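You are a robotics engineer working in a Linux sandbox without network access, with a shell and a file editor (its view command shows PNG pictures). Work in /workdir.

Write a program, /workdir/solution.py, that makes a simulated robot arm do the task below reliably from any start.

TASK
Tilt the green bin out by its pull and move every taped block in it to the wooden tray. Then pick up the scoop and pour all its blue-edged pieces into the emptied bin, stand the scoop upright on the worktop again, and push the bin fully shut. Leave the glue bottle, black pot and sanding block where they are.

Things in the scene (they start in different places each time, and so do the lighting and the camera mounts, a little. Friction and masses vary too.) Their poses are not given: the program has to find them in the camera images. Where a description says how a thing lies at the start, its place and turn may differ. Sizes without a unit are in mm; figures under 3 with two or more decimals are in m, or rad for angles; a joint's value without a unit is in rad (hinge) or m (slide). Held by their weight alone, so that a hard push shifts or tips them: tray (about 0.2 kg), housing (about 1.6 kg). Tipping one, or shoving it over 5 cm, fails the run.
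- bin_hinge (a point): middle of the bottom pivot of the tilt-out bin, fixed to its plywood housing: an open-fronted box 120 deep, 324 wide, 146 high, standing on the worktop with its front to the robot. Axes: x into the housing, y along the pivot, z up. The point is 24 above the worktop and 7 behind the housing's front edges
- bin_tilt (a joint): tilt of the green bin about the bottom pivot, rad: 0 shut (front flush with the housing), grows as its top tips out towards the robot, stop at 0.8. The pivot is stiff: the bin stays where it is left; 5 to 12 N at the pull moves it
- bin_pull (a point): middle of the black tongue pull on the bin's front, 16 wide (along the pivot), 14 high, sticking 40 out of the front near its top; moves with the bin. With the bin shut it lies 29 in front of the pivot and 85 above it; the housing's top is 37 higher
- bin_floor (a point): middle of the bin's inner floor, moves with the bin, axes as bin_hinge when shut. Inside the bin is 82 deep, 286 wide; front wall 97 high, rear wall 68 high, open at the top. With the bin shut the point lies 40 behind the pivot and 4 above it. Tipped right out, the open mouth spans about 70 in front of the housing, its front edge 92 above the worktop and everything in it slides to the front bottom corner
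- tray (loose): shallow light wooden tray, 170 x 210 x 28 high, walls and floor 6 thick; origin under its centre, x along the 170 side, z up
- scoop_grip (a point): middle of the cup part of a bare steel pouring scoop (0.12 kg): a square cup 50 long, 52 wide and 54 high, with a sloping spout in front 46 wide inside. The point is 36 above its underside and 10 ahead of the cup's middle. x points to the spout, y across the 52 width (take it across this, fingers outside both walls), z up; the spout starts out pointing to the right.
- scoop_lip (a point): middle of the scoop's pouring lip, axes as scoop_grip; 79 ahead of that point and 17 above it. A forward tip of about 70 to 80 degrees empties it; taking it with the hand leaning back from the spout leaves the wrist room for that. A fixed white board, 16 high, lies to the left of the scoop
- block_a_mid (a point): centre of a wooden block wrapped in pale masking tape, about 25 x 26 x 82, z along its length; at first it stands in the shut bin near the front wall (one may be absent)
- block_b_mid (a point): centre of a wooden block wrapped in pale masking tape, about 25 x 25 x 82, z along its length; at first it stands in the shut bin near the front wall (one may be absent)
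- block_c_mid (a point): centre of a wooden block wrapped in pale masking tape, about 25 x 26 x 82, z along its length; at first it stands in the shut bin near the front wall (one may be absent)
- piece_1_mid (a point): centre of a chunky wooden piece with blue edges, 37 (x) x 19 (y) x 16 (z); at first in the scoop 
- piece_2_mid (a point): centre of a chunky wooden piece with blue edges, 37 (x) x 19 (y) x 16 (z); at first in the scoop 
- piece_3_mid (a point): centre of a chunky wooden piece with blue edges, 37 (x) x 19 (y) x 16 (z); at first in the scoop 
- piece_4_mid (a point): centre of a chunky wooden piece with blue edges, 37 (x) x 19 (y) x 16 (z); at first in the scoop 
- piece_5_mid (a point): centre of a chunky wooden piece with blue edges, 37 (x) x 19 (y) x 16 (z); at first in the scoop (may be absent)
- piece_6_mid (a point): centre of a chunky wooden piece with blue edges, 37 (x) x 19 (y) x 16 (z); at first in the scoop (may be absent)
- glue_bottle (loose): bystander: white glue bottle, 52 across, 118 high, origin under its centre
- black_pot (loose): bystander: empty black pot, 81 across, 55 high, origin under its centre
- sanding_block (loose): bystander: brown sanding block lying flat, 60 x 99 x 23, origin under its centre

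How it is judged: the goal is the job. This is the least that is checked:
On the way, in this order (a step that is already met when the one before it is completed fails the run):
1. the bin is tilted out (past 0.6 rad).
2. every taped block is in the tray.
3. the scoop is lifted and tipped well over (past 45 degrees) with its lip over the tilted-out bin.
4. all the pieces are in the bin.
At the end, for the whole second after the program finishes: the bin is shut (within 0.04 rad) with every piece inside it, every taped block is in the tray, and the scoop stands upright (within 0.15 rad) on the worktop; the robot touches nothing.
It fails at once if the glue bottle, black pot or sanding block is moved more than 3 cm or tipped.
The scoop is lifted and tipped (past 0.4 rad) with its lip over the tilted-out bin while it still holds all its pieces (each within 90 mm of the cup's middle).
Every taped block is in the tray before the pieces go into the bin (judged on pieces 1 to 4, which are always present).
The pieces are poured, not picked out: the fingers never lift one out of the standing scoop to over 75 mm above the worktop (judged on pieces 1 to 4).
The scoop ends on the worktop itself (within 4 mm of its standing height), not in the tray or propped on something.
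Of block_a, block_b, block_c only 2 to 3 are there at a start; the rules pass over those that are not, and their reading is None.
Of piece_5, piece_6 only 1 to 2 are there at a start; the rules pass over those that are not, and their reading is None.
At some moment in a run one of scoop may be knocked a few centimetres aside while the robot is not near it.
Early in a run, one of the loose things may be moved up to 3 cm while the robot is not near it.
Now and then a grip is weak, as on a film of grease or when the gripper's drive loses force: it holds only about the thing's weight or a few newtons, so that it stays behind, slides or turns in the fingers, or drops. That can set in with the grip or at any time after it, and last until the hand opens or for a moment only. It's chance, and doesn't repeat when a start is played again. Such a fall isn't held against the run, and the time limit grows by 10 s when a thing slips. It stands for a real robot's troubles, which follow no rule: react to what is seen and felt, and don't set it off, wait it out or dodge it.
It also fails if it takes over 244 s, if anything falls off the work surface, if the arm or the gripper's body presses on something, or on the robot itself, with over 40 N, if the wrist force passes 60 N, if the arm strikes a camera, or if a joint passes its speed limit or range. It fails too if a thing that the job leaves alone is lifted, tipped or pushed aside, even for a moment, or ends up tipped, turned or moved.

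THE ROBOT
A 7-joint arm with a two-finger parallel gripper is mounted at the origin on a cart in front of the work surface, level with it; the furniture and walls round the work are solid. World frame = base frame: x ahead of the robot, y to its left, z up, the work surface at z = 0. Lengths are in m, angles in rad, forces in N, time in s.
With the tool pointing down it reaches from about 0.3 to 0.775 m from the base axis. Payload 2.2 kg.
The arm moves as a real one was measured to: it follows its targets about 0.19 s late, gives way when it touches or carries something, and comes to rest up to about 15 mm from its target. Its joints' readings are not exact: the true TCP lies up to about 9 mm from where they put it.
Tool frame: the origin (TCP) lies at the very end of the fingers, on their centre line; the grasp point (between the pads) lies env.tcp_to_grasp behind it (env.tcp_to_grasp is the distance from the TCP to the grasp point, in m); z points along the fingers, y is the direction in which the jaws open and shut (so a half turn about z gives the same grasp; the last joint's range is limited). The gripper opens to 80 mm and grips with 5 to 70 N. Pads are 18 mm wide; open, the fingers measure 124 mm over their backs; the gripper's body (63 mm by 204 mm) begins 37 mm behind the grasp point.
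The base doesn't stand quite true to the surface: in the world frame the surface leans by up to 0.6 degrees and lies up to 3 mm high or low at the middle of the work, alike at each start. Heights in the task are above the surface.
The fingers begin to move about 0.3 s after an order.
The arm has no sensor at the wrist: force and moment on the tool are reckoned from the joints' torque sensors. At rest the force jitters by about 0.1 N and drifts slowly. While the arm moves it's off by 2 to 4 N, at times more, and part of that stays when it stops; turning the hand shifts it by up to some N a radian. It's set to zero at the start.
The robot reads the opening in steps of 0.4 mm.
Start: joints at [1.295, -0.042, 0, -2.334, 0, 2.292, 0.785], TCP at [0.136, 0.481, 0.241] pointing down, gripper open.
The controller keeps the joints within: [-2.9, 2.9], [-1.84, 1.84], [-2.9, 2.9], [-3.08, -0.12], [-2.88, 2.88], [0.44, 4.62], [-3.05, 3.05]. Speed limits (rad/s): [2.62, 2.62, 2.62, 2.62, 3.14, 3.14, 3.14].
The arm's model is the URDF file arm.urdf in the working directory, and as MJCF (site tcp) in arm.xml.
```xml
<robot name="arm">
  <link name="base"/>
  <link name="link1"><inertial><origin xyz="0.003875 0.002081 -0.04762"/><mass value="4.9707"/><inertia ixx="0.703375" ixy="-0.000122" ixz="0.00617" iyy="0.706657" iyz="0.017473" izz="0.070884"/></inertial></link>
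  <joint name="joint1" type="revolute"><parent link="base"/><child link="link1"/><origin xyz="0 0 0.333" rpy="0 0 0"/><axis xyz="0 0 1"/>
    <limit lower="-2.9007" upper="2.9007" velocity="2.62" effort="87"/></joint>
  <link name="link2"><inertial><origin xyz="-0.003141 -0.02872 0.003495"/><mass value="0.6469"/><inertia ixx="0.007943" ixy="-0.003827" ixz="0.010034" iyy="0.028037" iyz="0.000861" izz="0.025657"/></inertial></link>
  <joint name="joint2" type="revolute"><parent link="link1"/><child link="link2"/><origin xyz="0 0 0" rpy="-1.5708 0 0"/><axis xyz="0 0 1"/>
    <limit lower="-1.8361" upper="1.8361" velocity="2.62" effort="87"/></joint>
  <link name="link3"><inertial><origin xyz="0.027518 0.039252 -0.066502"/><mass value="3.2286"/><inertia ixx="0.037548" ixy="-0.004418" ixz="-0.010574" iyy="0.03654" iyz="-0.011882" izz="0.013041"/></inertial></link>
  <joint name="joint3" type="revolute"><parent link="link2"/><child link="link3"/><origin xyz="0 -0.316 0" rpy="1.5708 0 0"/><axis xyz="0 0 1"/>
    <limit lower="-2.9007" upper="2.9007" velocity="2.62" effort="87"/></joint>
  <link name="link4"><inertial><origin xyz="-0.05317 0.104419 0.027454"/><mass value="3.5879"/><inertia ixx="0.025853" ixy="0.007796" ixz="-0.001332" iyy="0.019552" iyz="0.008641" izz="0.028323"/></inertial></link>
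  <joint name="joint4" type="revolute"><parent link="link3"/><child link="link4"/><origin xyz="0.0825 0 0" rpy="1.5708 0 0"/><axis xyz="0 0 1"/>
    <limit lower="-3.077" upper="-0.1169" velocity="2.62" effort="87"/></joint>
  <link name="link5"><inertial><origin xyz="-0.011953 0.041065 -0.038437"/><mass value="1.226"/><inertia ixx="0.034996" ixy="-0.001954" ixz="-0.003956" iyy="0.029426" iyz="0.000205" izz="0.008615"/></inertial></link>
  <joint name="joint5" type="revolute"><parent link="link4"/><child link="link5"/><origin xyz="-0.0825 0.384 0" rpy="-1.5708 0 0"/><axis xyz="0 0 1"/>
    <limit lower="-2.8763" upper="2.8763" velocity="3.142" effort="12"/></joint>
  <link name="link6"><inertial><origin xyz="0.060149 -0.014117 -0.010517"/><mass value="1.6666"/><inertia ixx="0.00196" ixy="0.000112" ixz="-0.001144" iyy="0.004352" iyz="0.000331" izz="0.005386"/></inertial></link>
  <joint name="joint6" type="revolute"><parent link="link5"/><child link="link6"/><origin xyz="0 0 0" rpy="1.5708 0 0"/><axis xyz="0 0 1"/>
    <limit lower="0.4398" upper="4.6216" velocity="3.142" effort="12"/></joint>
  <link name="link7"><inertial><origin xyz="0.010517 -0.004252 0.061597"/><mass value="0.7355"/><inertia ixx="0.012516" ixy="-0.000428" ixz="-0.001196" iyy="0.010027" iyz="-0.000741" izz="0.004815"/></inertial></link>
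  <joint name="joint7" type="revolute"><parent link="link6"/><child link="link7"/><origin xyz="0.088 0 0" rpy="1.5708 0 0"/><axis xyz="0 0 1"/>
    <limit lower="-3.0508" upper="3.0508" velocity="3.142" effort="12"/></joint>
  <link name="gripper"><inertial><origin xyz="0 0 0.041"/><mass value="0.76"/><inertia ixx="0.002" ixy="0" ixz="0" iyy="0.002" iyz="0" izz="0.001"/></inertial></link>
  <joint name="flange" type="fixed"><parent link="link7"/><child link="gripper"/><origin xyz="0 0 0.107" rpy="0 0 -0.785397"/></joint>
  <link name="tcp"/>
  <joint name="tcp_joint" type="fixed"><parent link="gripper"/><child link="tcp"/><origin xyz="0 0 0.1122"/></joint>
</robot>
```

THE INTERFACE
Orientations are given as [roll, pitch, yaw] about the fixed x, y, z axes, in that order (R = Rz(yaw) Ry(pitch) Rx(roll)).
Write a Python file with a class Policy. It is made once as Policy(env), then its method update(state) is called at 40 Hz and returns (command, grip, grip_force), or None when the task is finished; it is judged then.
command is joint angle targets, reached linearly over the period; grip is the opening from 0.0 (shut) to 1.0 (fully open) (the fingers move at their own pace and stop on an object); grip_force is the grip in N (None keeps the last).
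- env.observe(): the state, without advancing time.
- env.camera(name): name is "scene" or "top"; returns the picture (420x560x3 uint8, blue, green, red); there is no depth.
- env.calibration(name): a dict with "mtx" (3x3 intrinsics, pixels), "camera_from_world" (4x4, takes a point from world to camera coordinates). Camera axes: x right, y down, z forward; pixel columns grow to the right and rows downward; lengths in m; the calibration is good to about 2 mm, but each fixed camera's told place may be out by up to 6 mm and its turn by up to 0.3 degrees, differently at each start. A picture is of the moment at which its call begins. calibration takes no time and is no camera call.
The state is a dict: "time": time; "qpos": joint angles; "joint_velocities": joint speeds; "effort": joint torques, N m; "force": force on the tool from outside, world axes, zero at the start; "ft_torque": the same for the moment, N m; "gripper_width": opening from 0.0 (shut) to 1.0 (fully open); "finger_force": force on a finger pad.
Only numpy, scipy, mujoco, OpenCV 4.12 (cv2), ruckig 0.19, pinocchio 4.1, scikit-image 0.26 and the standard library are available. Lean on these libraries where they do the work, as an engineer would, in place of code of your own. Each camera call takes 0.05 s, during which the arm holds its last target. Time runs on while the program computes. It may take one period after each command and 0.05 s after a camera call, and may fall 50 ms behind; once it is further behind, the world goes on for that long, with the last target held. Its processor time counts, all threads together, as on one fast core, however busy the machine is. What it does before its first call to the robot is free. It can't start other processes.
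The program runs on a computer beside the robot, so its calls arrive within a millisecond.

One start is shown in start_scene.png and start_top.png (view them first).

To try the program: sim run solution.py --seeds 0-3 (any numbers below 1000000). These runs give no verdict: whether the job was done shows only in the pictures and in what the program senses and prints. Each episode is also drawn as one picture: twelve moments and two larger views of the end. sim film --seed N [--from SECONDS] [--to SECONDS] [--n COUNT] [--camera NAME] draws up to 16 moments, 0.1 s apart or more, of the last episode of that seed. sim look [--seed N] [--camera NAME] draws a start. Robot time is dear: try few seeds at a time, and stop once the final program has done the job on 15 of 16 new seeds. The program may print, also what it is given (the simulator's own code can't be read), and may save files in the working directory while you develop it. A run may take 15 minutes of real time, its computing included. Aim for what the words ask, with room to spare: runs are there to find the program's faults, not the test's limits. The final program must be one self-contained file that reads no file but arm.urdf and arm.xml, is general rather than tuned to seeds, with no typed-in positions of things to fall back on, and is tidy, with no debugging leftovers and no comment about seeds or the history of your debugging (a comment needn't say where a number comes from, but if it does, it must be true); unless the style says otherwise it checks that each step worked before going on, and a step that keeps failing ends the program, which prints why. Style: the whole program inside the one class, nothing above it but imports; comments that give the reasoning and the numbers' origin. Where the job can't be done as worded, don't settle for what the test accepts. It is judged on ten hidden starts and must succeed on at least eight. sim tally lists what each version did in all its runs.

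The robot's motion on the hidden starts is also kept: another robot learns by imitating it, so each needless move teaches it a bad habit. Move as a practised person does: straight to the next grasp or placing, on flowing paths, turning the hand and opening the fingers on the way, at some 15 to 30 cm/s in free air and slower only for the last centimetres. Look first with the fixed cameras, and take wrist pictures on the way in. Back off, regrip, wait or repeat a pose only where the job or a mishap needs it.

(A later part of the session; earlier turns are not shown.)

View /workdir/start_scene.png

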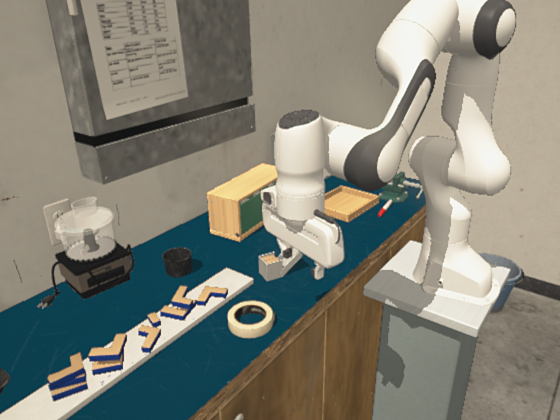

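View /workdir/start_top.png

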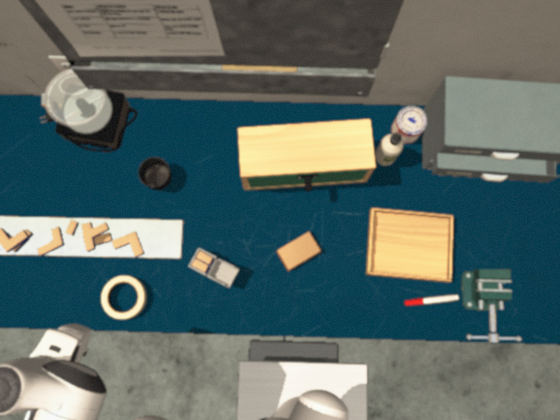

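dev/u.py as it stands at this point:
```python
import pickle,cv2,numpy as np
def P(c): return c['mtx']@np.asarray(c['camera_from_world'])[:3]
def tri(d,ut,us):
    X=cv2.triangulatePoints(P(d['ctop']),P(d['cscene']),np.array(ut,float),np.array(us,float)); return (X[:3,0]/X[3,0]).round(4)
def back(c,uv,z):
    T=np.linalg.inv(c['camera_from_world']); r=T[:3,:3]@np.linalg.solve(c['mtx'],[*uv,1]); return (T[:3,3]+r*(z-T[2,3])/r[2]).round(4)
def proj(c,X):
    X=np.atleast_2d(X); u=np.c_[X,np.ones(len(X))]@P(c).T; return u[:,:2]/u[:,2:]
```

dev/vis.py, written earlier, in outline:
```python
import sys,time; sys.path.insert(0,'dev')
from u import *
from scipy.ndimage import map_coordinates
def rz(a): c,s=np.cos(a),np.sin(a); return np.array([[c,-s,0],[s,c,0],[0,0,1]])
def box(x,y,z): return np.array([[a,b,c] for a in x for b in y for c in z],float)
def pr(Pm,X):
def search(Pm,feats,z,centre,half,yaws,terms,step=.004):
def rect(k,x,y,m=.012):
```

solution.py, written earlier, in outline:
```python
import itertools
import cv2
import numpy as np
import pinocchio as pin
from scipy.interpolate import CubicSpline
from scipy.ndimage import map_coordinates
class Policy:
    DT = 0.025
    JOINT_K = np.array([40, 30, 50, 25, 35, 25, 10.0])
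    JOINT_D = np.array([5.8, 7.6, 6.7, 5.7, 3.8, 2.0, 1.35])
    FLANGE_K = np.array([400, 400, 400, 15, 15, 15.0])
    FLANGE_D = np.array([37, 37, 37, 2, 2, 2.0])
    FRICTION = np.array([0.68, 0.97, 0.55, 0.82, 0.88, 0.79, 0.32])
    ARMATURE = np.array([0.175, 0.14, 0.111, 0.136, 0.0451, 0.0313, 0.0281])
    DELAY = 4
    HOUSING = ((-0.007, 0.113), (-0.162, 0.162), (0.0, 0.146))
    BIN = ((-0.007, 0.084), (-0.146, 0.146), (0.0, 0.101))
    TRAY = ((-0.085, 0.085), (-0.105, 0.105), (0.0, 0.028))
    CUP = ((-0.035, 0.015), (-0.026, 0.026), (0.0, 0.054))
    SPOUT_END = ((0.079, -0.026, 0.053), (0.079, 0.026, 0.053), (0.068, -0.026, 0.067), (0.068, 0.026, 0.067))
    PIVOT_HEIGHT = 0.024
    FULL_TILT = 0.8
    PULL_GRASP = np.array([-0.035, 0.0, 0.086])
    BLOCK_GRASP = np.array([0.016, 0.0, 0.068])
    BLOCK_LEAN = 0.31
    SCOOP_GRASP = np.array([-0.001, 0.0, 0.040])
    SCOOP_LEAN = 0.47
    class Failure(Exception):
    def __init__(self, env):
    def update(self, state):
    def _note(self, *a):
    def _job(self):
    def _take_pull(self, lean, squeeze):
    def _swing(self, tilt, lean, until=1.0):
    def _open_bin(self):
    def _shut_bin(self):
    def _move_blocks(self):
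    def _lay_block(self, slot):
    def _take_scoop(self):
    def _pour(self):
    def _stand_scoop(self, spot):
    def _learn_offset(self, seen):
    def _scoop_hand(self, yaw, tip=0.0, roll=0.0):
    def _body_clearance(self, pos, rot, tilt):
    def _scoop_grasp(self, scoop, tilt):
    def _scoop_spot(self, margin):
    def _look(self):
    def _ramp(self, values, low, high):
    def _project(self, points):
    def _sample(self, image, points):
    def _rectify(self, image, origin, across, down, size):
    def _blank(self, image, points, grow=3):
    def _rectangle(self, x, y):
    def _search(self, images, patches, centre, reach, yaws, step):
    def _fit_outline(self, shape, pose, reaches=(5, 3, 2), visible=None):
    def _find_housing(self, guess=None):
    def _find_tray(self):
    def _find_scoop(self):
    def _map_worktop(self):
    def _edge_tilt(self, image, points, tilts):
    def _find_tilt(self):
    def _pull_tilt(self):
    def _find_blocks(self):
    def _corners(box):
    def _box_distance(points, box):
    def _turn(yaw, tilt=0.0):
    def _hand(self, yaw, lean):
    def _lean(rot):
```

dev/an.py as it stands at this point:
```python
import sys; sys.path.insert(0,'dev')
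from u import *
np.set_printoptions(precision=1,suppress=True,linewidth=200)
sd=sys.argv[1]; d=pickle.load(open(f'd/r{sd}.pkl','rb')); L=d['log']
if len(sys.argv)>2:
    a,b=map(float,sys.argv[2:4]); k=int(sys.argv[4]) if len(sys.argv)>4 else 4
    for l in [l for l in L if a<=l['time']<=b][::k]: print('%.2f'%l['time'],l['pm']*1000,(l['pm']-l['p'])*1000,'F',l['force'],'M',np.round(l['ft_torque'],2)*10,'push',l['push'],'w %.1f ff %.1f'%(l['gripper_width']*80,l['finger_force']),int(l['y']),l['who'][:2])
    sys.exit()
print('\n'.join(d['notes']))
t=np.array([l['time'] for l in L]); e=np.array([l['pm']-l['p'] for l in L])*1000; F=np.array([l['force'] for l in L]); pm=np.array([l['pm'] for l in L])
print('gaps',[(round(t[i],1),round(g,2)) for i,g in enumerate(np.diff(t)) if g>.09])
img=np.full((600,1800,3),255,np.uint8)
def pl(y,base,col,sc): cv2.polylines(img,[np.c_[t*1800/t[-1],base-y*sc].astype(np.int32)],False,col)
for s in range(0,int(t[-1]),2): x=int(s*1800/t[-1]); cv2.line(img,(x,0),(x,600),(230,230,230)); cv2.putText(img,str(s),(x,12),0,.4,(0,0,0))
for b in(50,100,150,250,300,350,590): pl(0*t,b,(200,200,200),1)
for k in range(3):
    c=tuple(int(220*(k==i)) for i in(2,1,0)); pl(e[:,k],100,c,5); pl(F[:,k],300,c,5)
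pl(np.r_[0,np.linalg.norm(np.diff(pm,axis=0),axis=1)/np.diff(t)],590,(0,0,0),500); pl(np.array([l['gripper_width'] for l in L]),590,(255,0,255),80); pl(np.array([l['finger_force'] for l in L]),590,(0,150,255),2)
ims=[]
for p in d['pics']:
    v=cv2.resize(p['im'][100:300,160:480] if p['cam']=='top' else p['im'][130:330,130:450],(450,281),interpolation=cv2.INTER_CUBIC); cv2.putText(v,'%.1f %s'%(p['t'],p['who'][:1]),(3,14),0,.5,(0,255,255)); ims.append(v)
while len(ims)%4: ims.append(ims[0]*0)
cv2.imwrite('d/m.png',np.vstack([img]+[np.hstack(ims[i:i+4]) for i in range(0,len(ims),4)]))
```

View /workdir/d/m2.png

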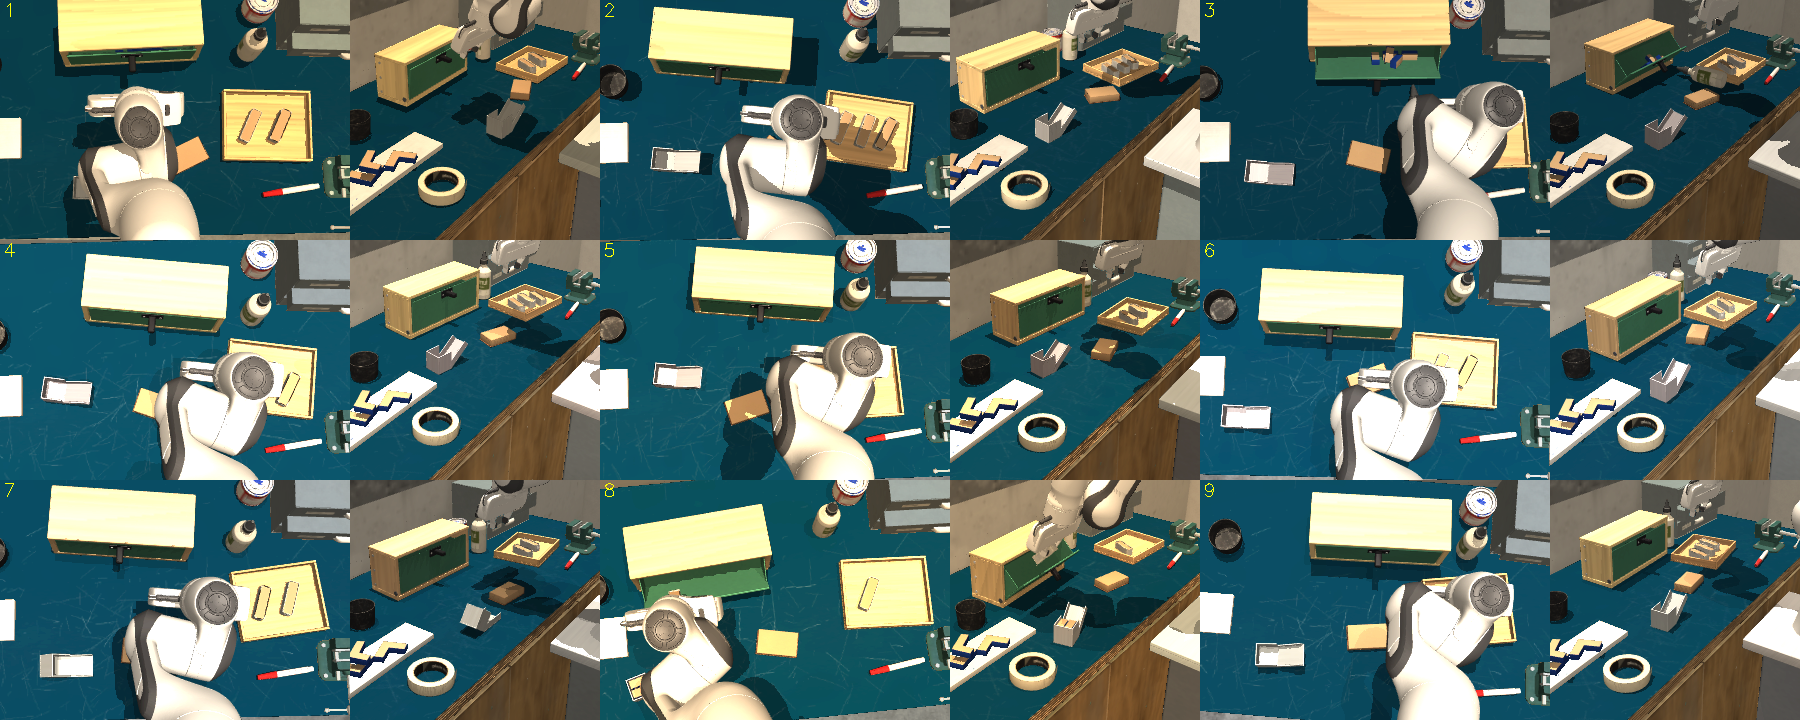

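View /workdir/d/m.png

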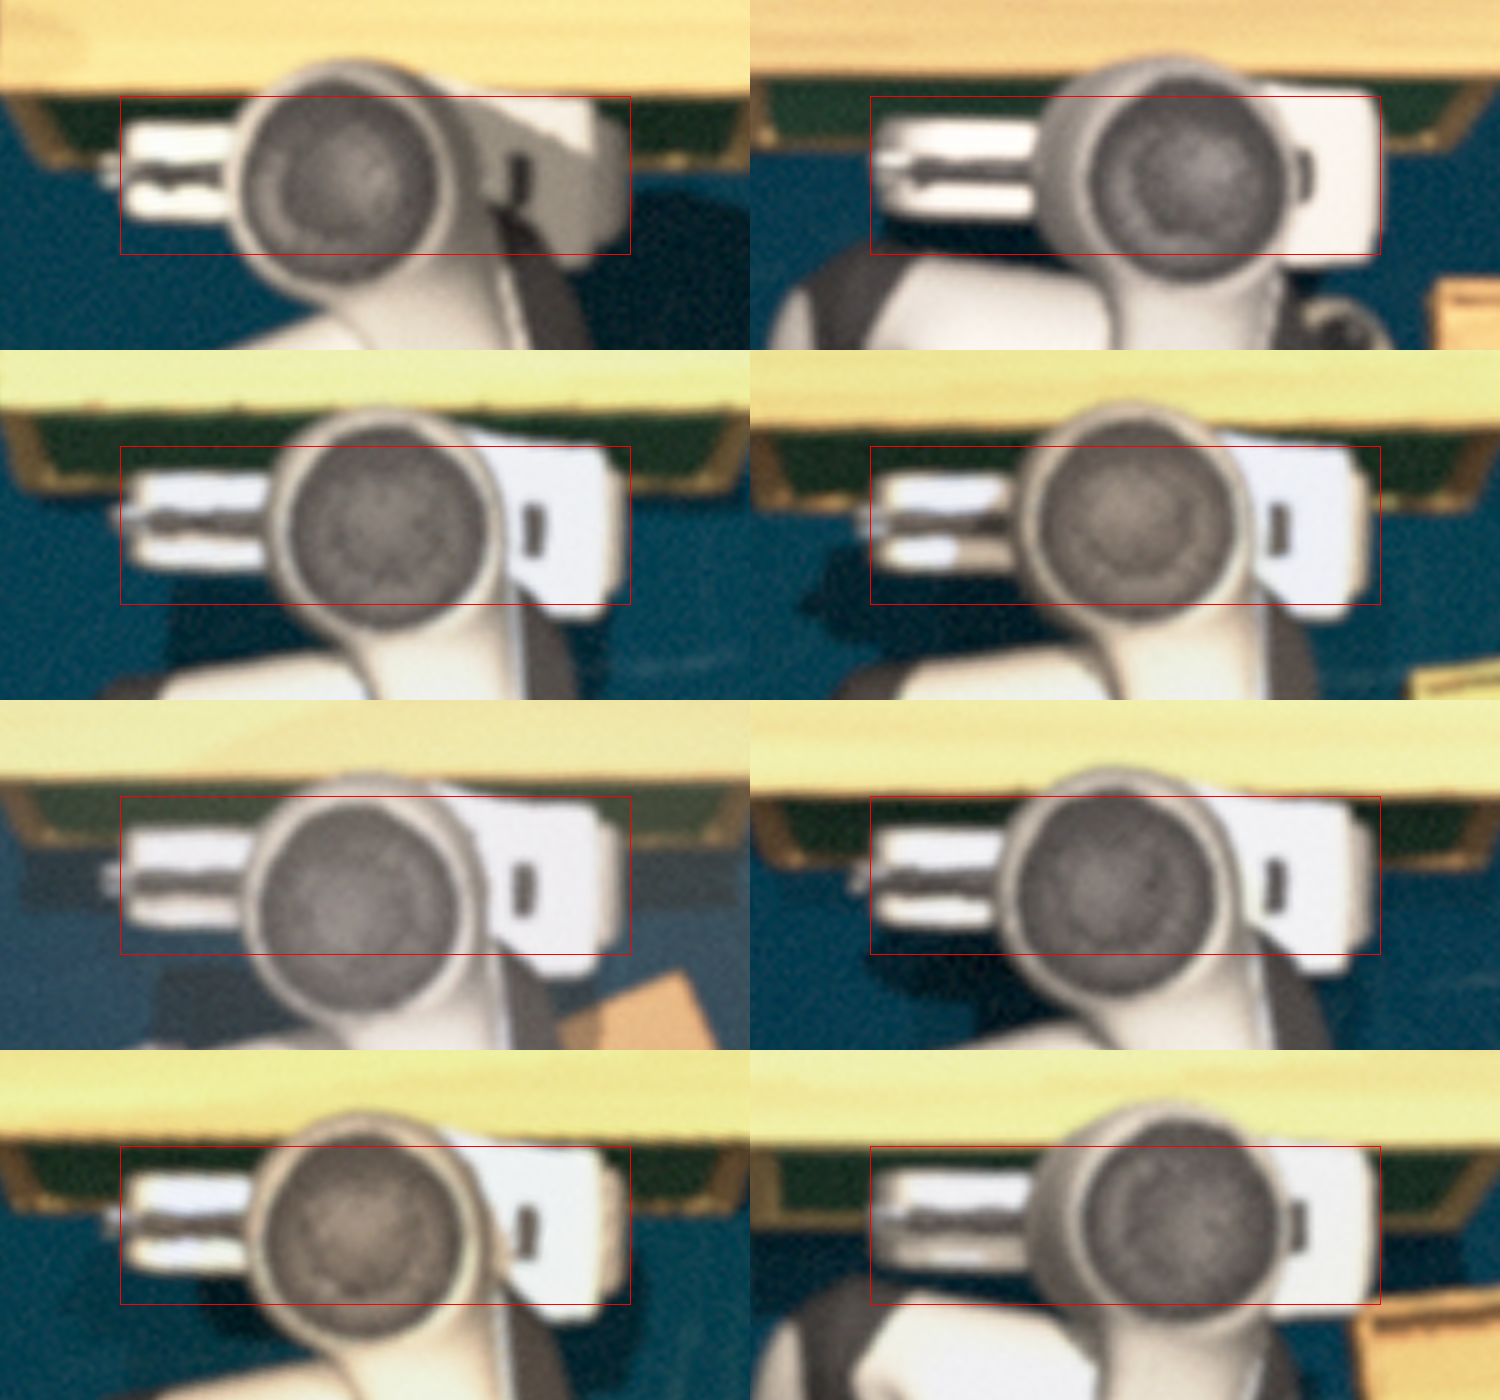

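```bash
cd /workdir; cat > dev/z.py <<'E'
import sys; sys.path.insert(0,'dev')
from u import *
o=[]
for a in sys.argv[1:]:
    sd,t0,t1=a.split(':'); d=pickle.load(open(f'd/r{sd}.pkl','rb'))
    for p in d['pics']:
        if float(t0)<=p['t']<=float(t1) and p['cam']=='top':
            u=proj(d['ctop'],[*p['scoop'][:2],.03])[0].astype(int)
            v=cv2.resize(p['im'][u[1]-35:u[1]+35,u[0]-35:u[0]+55],None,fx=4,fy=4,interpolation=cv2.INTER_CUBIC); cv2.putText(v,'%s %.1f'%(sd,p['t']),(3,14),0,.5,(0,255,255)); o.append(v)
while len(o)%5:o.append(o[0]*0)
cv2.imwrite('d/m.png',np.vstack([np.hstack(o[i:i+5]) for i in range(0,len(o),5)]))
E
python3 dev/z.py 7:26:45 5:19:38; python3 dev/an.py 7 38.5 41.5 4;  sim film --seed 7 --from 38.5 --to 45 --n 12 --camera scene
```

View /workdir/d/m.png

View /workdir/pics/part_3_7.png

```text
38.50 [399.6 245.1 158.9] [-1.2  0.7  0.2] F [ 0.4 -1.2 -1.7] M [ 6.  -1.9  0.4] push [0. 0. 0.] w 51.4 ff 40.0 0 ['_stroke', '_follow']
38.60 [378.6 259.1 155.2] [-0.6  0.4  0.3] F [ 0.8  2.1 -1. ] M [10.1 -2.  -1. ] push [0. 0. 0.] w 51.4 ff 40.0 0 ['_stroke', '_follow']
38.70 [362.4 268.4 149.3] [ 0.  -0.   0.2] F [ 0.1  0.5 -0.1] M [ 8.  -0.7 -0.1] push [0. 0. 0.] w 51.4 ff 40.0 0 ['_stroke', '_follow']
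38.80 [351.2 272.  141. ] [ 0.3 -0.9  0. ] F [ 0.1 -0.3  0.7] M [ 7.  -0.2 -0. ] push [0. 0. 0.] w 51.4 ff 40.0 0 ['_stroke', '_follow']
38.90 [345.2 270.6 130.2] [ 0.6 -1.5 -0.2] F [-0.3  2.7 -0.7] M [11.  -0.6 -1.4] push [0. 0. 0.] w 51.4 ff 40.0 0 ['_stroke', '_follow']
39.00 [343.5 265.3 117.2] [ 1.2 -2.  -0.3] F [1.3 1.4 1.2] M [ 9.4 -1.6 -0.6] push [0. 0. 0.] w 51.4 ff 40.0 0 ['_stroke', '_follow']
39.10 [343.3 258.2 102.7] [ 1.6 -2.1 -0.5] F [ 0.6  0.3 -0.5] M [ 8.  -1.1 -0.1] push [0. 0. 0.] w 51.4 ff 40.0 0 ['_stroke', '_follow']
39.20 [342.6 251.1  87.5] [ 1.4 -1.7 -0.6] F [-1.6  0.3 -0.4] M [ 8.2  1.6 -0.1] push [0. 0. 0.] w 51.4 ff 40.0 0 ['_stroke', '_follow']
39.30 [341.8 244.3  72.9] [ 1.1 -1.3 -0.7] F [-2.8  1.7 -1.5] M [10.2  2.8 -0.9] push [0. 0. 0.] w 51.4 ff 40.0 0 ['_stroke', '_follow']
39.40 [341.1 238.3  60. ] [ 0.8 -0.9 -0.5] F [-0.2  1.4  0.2] M [ 9.6  0.3 -0.8] push [0. 0. 0.] w 51.4 ff 40.0 0 ['_stroke', '_follow']
39.50 [340.5 233.4  49.9] [ 0.6 -0.6 -0.1] F [-0.4  0.7 -1.6] M [ 8.9 -0.2 -0.5] push [0. 0. 0.] w 51.4 ff 40.0 0 ['_stroke', '_follow']
39.60 [340.2 230.   43. ] [ 0.6 -0.4  0.3] F [-1.6  1.5  0.2] M [10.1  2.1 -1. ] push [0. 0. 0.] w 51.4 ff 40.0 1 ['_rest', '_stand_scoop']
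39.70 [340.6 229.3  41.2] [1.1 0.9 2.6] F [-1.9  1.9  6.6] M [ 5.   4.6 -2.4] push [0. 0. 0.] w 51.4 ff 40.0 1 ['_rest', '_stand_scoop']
39.80 [340.8 229.1  41.2] [1.4 1.5 4.1] F [-0.5  0.8  1.1] M [ 8.6  1.  -0.6] push [0. 0. 0.] w 51.4 ff 40.0 1 ['_rest', '_stand_scoop']
39.90 [340.9 229.1  41.2] [1.4 1.5 4.2] F [-1.  1.  1.] M [ 8.8  1.6 -0.6] push [0. 0. 0.] w 51.4 ff 40.0 1 ['_release', '_stand_scoop']
40.00 [340.9 229.1  41.3] [1.3 1.4 3.8] F [-1.4  1.1  0.5] M [ 9.3  1.9 -0.8] push [0. 0. 0.] w 51.4 ff 40.0 1 ['_release', '_stand_scoop']
40.10 [341.4 229.2  42.4] [1.  0.6 2.7] F [ 0.5  0.6 -2.1] M [ 8.7 -1.9 -0.3] push [0. 0. 0.] w 51.4 ff 40.0 1 ['_release', '_stand_scoop']
40.20 [342.  229.3  43.3] [1.1 0.2 2.1] F [0.8 1.6 0.5] M [ 8.6 -1.4 -0.4] push [0. 0. 0.] w 53.6 ff 0.0 1 ['_release', '_stand_scoop']
40.30 [342.  229.3  43.3] [1.1 0.2 2.1] F [-0.1  1.2 -0.8] M [ 8.4 -0.8 -0.6] push [0. 0. 0.] w 62.4 ff 0.0 1 ['_release', '_stand_scoop']
40.40 [342.  229.3  43.3] [1.1 0.2 2.1] F [ 0.8  1.3 -0.2] M [ 8.2 -1.6 -0.5] push [0. 0. 0.] w 71.8 ff 0.0 1 ['_release', '_stand_scoop']
40.55 [342.  229.3  43.3] [1.1 0.2 2.1] F [-0.2  0.9 -0.8] M [ 7.8 -0.6 -0.5] push [0. 0. 0.] w 79.5 ff 0.0 0 ['_stroke', '_follow']
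40.65 [342.  229.8  44.3] [ 1.  -0.1  1.4] F [-0.1  0.3 -1.6] M [ 7.7 -0.8 -0.4] push [0. 0. 0.] w 79.9 ff 0.0 0 ['_stroke', '_follow']
40.75 [342.  234.3  52.7] [ 0.8 -0.2  0.8] F [-0.9 -1.8 -3.8] M [ 5.5 -0.6  0.4] push [0. 0. 0.] w 79.9 ff 0.0 0 ['_stroke', '_follow']
40.85 [342.7 244.   70.9] [0.9 0.7 1.5] F [-0.9 -0.2 -4. ] M [ 7.1 -0.7 -0.2] push [0. 0. 0.] w 79.9 ff 0.0 0 ['_stroke', '_follow']
40.95 [343.9 256.5  95.1] [1.3 1.7 3.2] F [-0.7 -0.9 -3.9] M [ 5.5 -1.3  0.4] push [0. 0. 0.] w 79.9 ff 0.0 0 ['_stroke', '_travel']
41.05 [345.  267.9 118.4] [1.5 1.9 4.2] F [-1.4 -0.8 -0.7] M [4.8 0.6 0.6] push [0. 0. 0.] w 79.9 ff 0.0 0 ['_stroke', '_travel']
41.15 [346.  274.6 134.1] [1.5 1.1 3.6] F [ 0.5 -0.1 -1.1] M [ 5.4 -2.4  0.4] push [0. 0. 0.] w 79.9 ff 0.0 0 ['_stroke', '_travel']
41.25 [346.8 275.3 140. ] [ 0.8 -0.2  1.7] F [-0.3  1.1  0.3] M [ 6.4 -0.5 -0.3] push [0. 0. 0.] w 75.9 ff 0.0 0 ['_stroke', '_travel']
41.35 [348.1 271.9 138.4] [ 0.1 -0.9 -0.9] F [-2.2  1.8 -0.6] M [ 8.   2.  -0.7] push [0. 0. 0.] w 66.7 ff 0.0 0 ['_stroke', '_travel']
41.45 [350.9 266.4 137.1] [-0.1 -1.6 -2.2] F [-0.8  3.3 -1.4] M [ 9.3 -0.1 -1.2] push [0. 0. 0.] w 56.9 ff 0.0 0 ['_stroke', '_travel']
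picture: /workdir/pics/part_3_7.png
```

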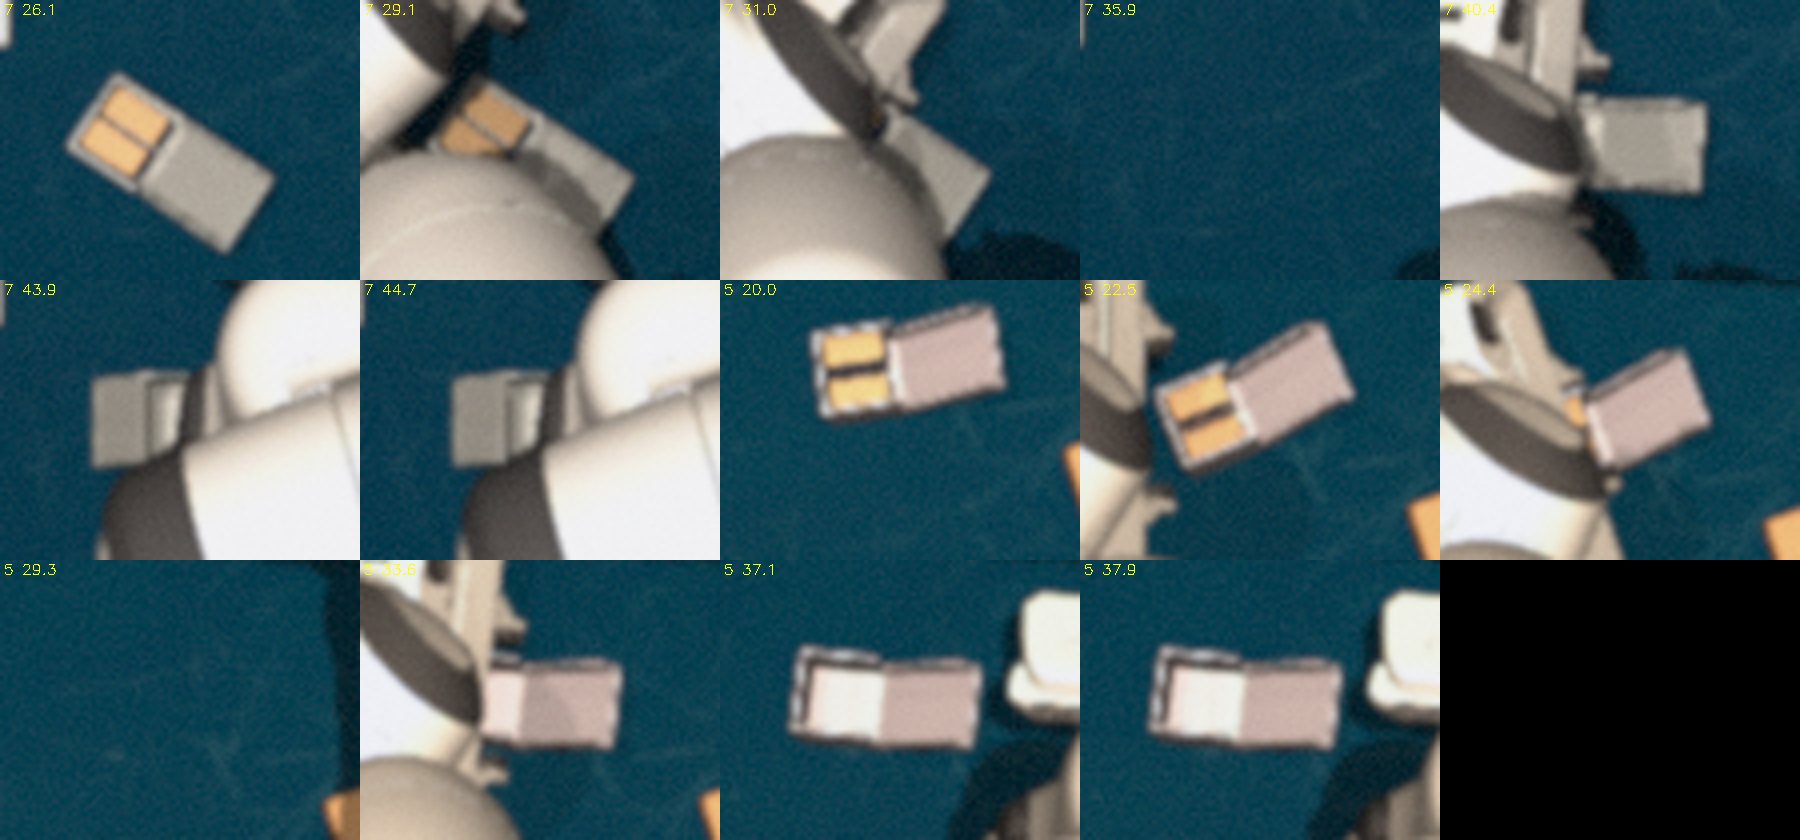

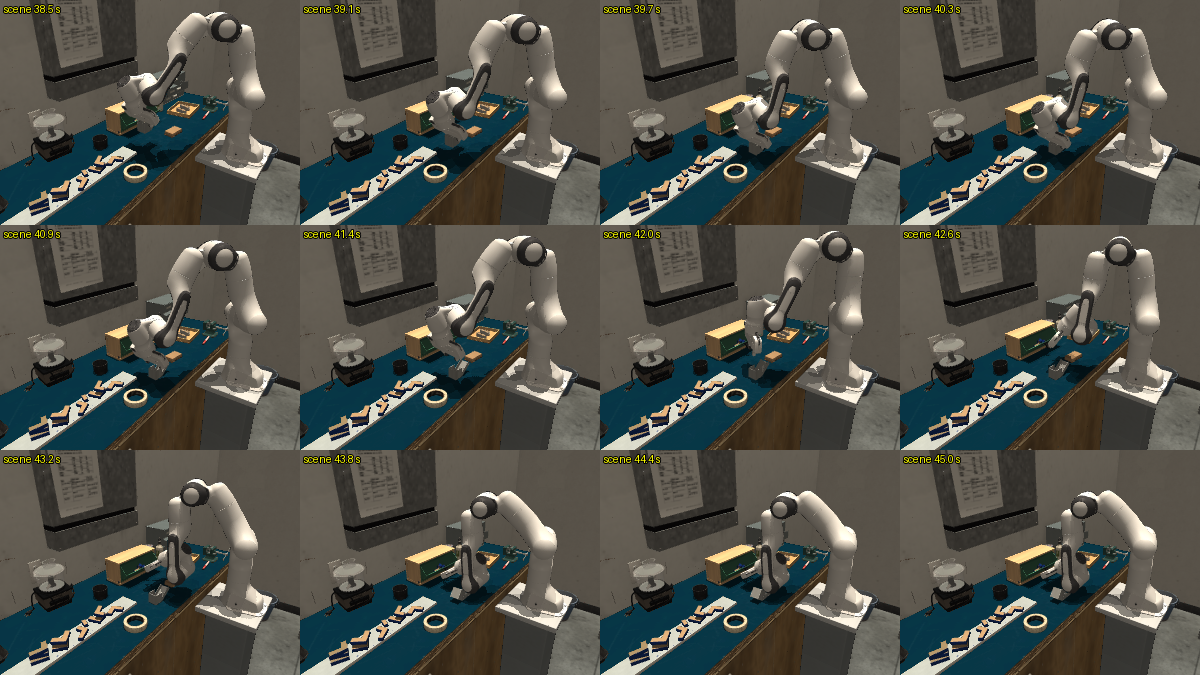

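```bash
cd /workdir; cat > dev/ev.py <<'E'
import sys; sys.path.insert(0,'dev')
from u import *
for sd in sys.argv[1:]:
    L=pickle.load(open(f'd/r{sd}.pkl','rb'))['log']; run=[]; held=False; sq=0
    for i,l in enumerate(L):
        if l['g']>0: held=False
        elif l['finger_force']>.7*l['sq']: held=True
        if held and l['finger_force']<.7*min(x['sq'] for x in L[max(0,i-20):i+1]): run.append(l)
        elif run: print(sd,'weak %.2f-%.2f'%(run[0]['time'],run[-1]['time']),'ff',np.round([x['finger_force'] for x in run[:8]],1),'w',round(run[-1]['gripper_width']*80,1),run[0]['who']); run=[]
E
python3 dev/ev.py 0 1 2 3 4 5 6 7 8 9; python3 - <<'E'
import sys; sys.path.insert(0,'dev')
from vis import *
o=[];o2=[]
for sd in (0,1,2,4,5,6,7,9):
    d=pickle.load(open(f'd/r{sd}.pkl','rb')); k=[p for p in d['pics'] if p['who'][:1]==['_take_scoop']][-1]; h=k['tray']
    R=rz(h[2]); st=.001; og=np.array([h[0],h[1],.028])+R@[.105,.11,0]
    H=P(d['ctop'])@np.array([[*(-R[:,1]*st),0],[*(-R[:,0]*st),0],[*og,1]]).T
    v=cv2.warpPerspective(k['im'],H,(220,210),flags=cv2.INTER_CUBIC|cv2.WARP_INVERSE_MAP); o.append(v)
    B,G,Rr=cv2.split(cv2.GaussianBlur(v,(5,5),0).astype(float)); w=(Rr-B)/(Rr+B+10); w=w/np.median(w[30:-30,20:-20]); o2.append(cv2.cvtColor(np.clip(w*160,0,255).astype(np.uint8),cv2.COLOR_GRAY2BGR))
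cv2.imwrite('d/m.png',np.vstack([np.hstack(o),np.hstack(o2)]))
sys.path.insert(0,'.'); import solution
d=pickle.load(open('d/r7.pkl','rb'))
class E:
    tcp_to_grasp=.0088
    camera=lambda n:d['pics'][-2]['im']
p=solution.Policy(E); p.camera=P(d['ctop']); p._look()
for tip in(0,.5,.6,.66,.72,.8):
    sh=(p.scoop_shape-[.015,0,0])@p._turn(0,-tip).T+[.015,0,0]
    print(tip,p._fit_outline(sh,[.338,.232,-1.6],(8,5,3,2)))
E
```

View /workdir/d/m.png

```text
0 weak 16.00-16.23 ff [7.3 5.2 4.5 4.1 3.9 3.8 3.9 4. ] w 25.2 ['_stroke', '_follow', '_move']
6 weak 16.57-19.05 ff [7.9 7.7 7.5 7.4 7.4 7.3 7.3 7.4] w 25.2 ['_stroke', '_follow', '_move']
8 weak 14.40-17.57 ff [7.1 3.9 3.  2.4 2.  1.9 2.  2.1] w 0.4 ['_stroke', '_follow', '_move']
0 (array([ 0.33930957,  0.21921776, -1.59649195]), np.float64(0.8235294117647058))
0.5 (array([ 0.33932659,  0.23025661, -1.57465858]), np.float64(1.0))
0.6 (array([ 0.33934497,  0.23203031, -1.57129648]), np.float64(1.0))
0.66 (array([ 0.33937709,  0.23306795, -1.56966504]), np.float64(1.0))
0.72 (array([ 0.33943248,  0.23407906, -1.56837124]), np.float64(1.0))
0.8 (array([ 0.33945776,  0.23616193, -1.56579746]), np.float64(1.0))
```

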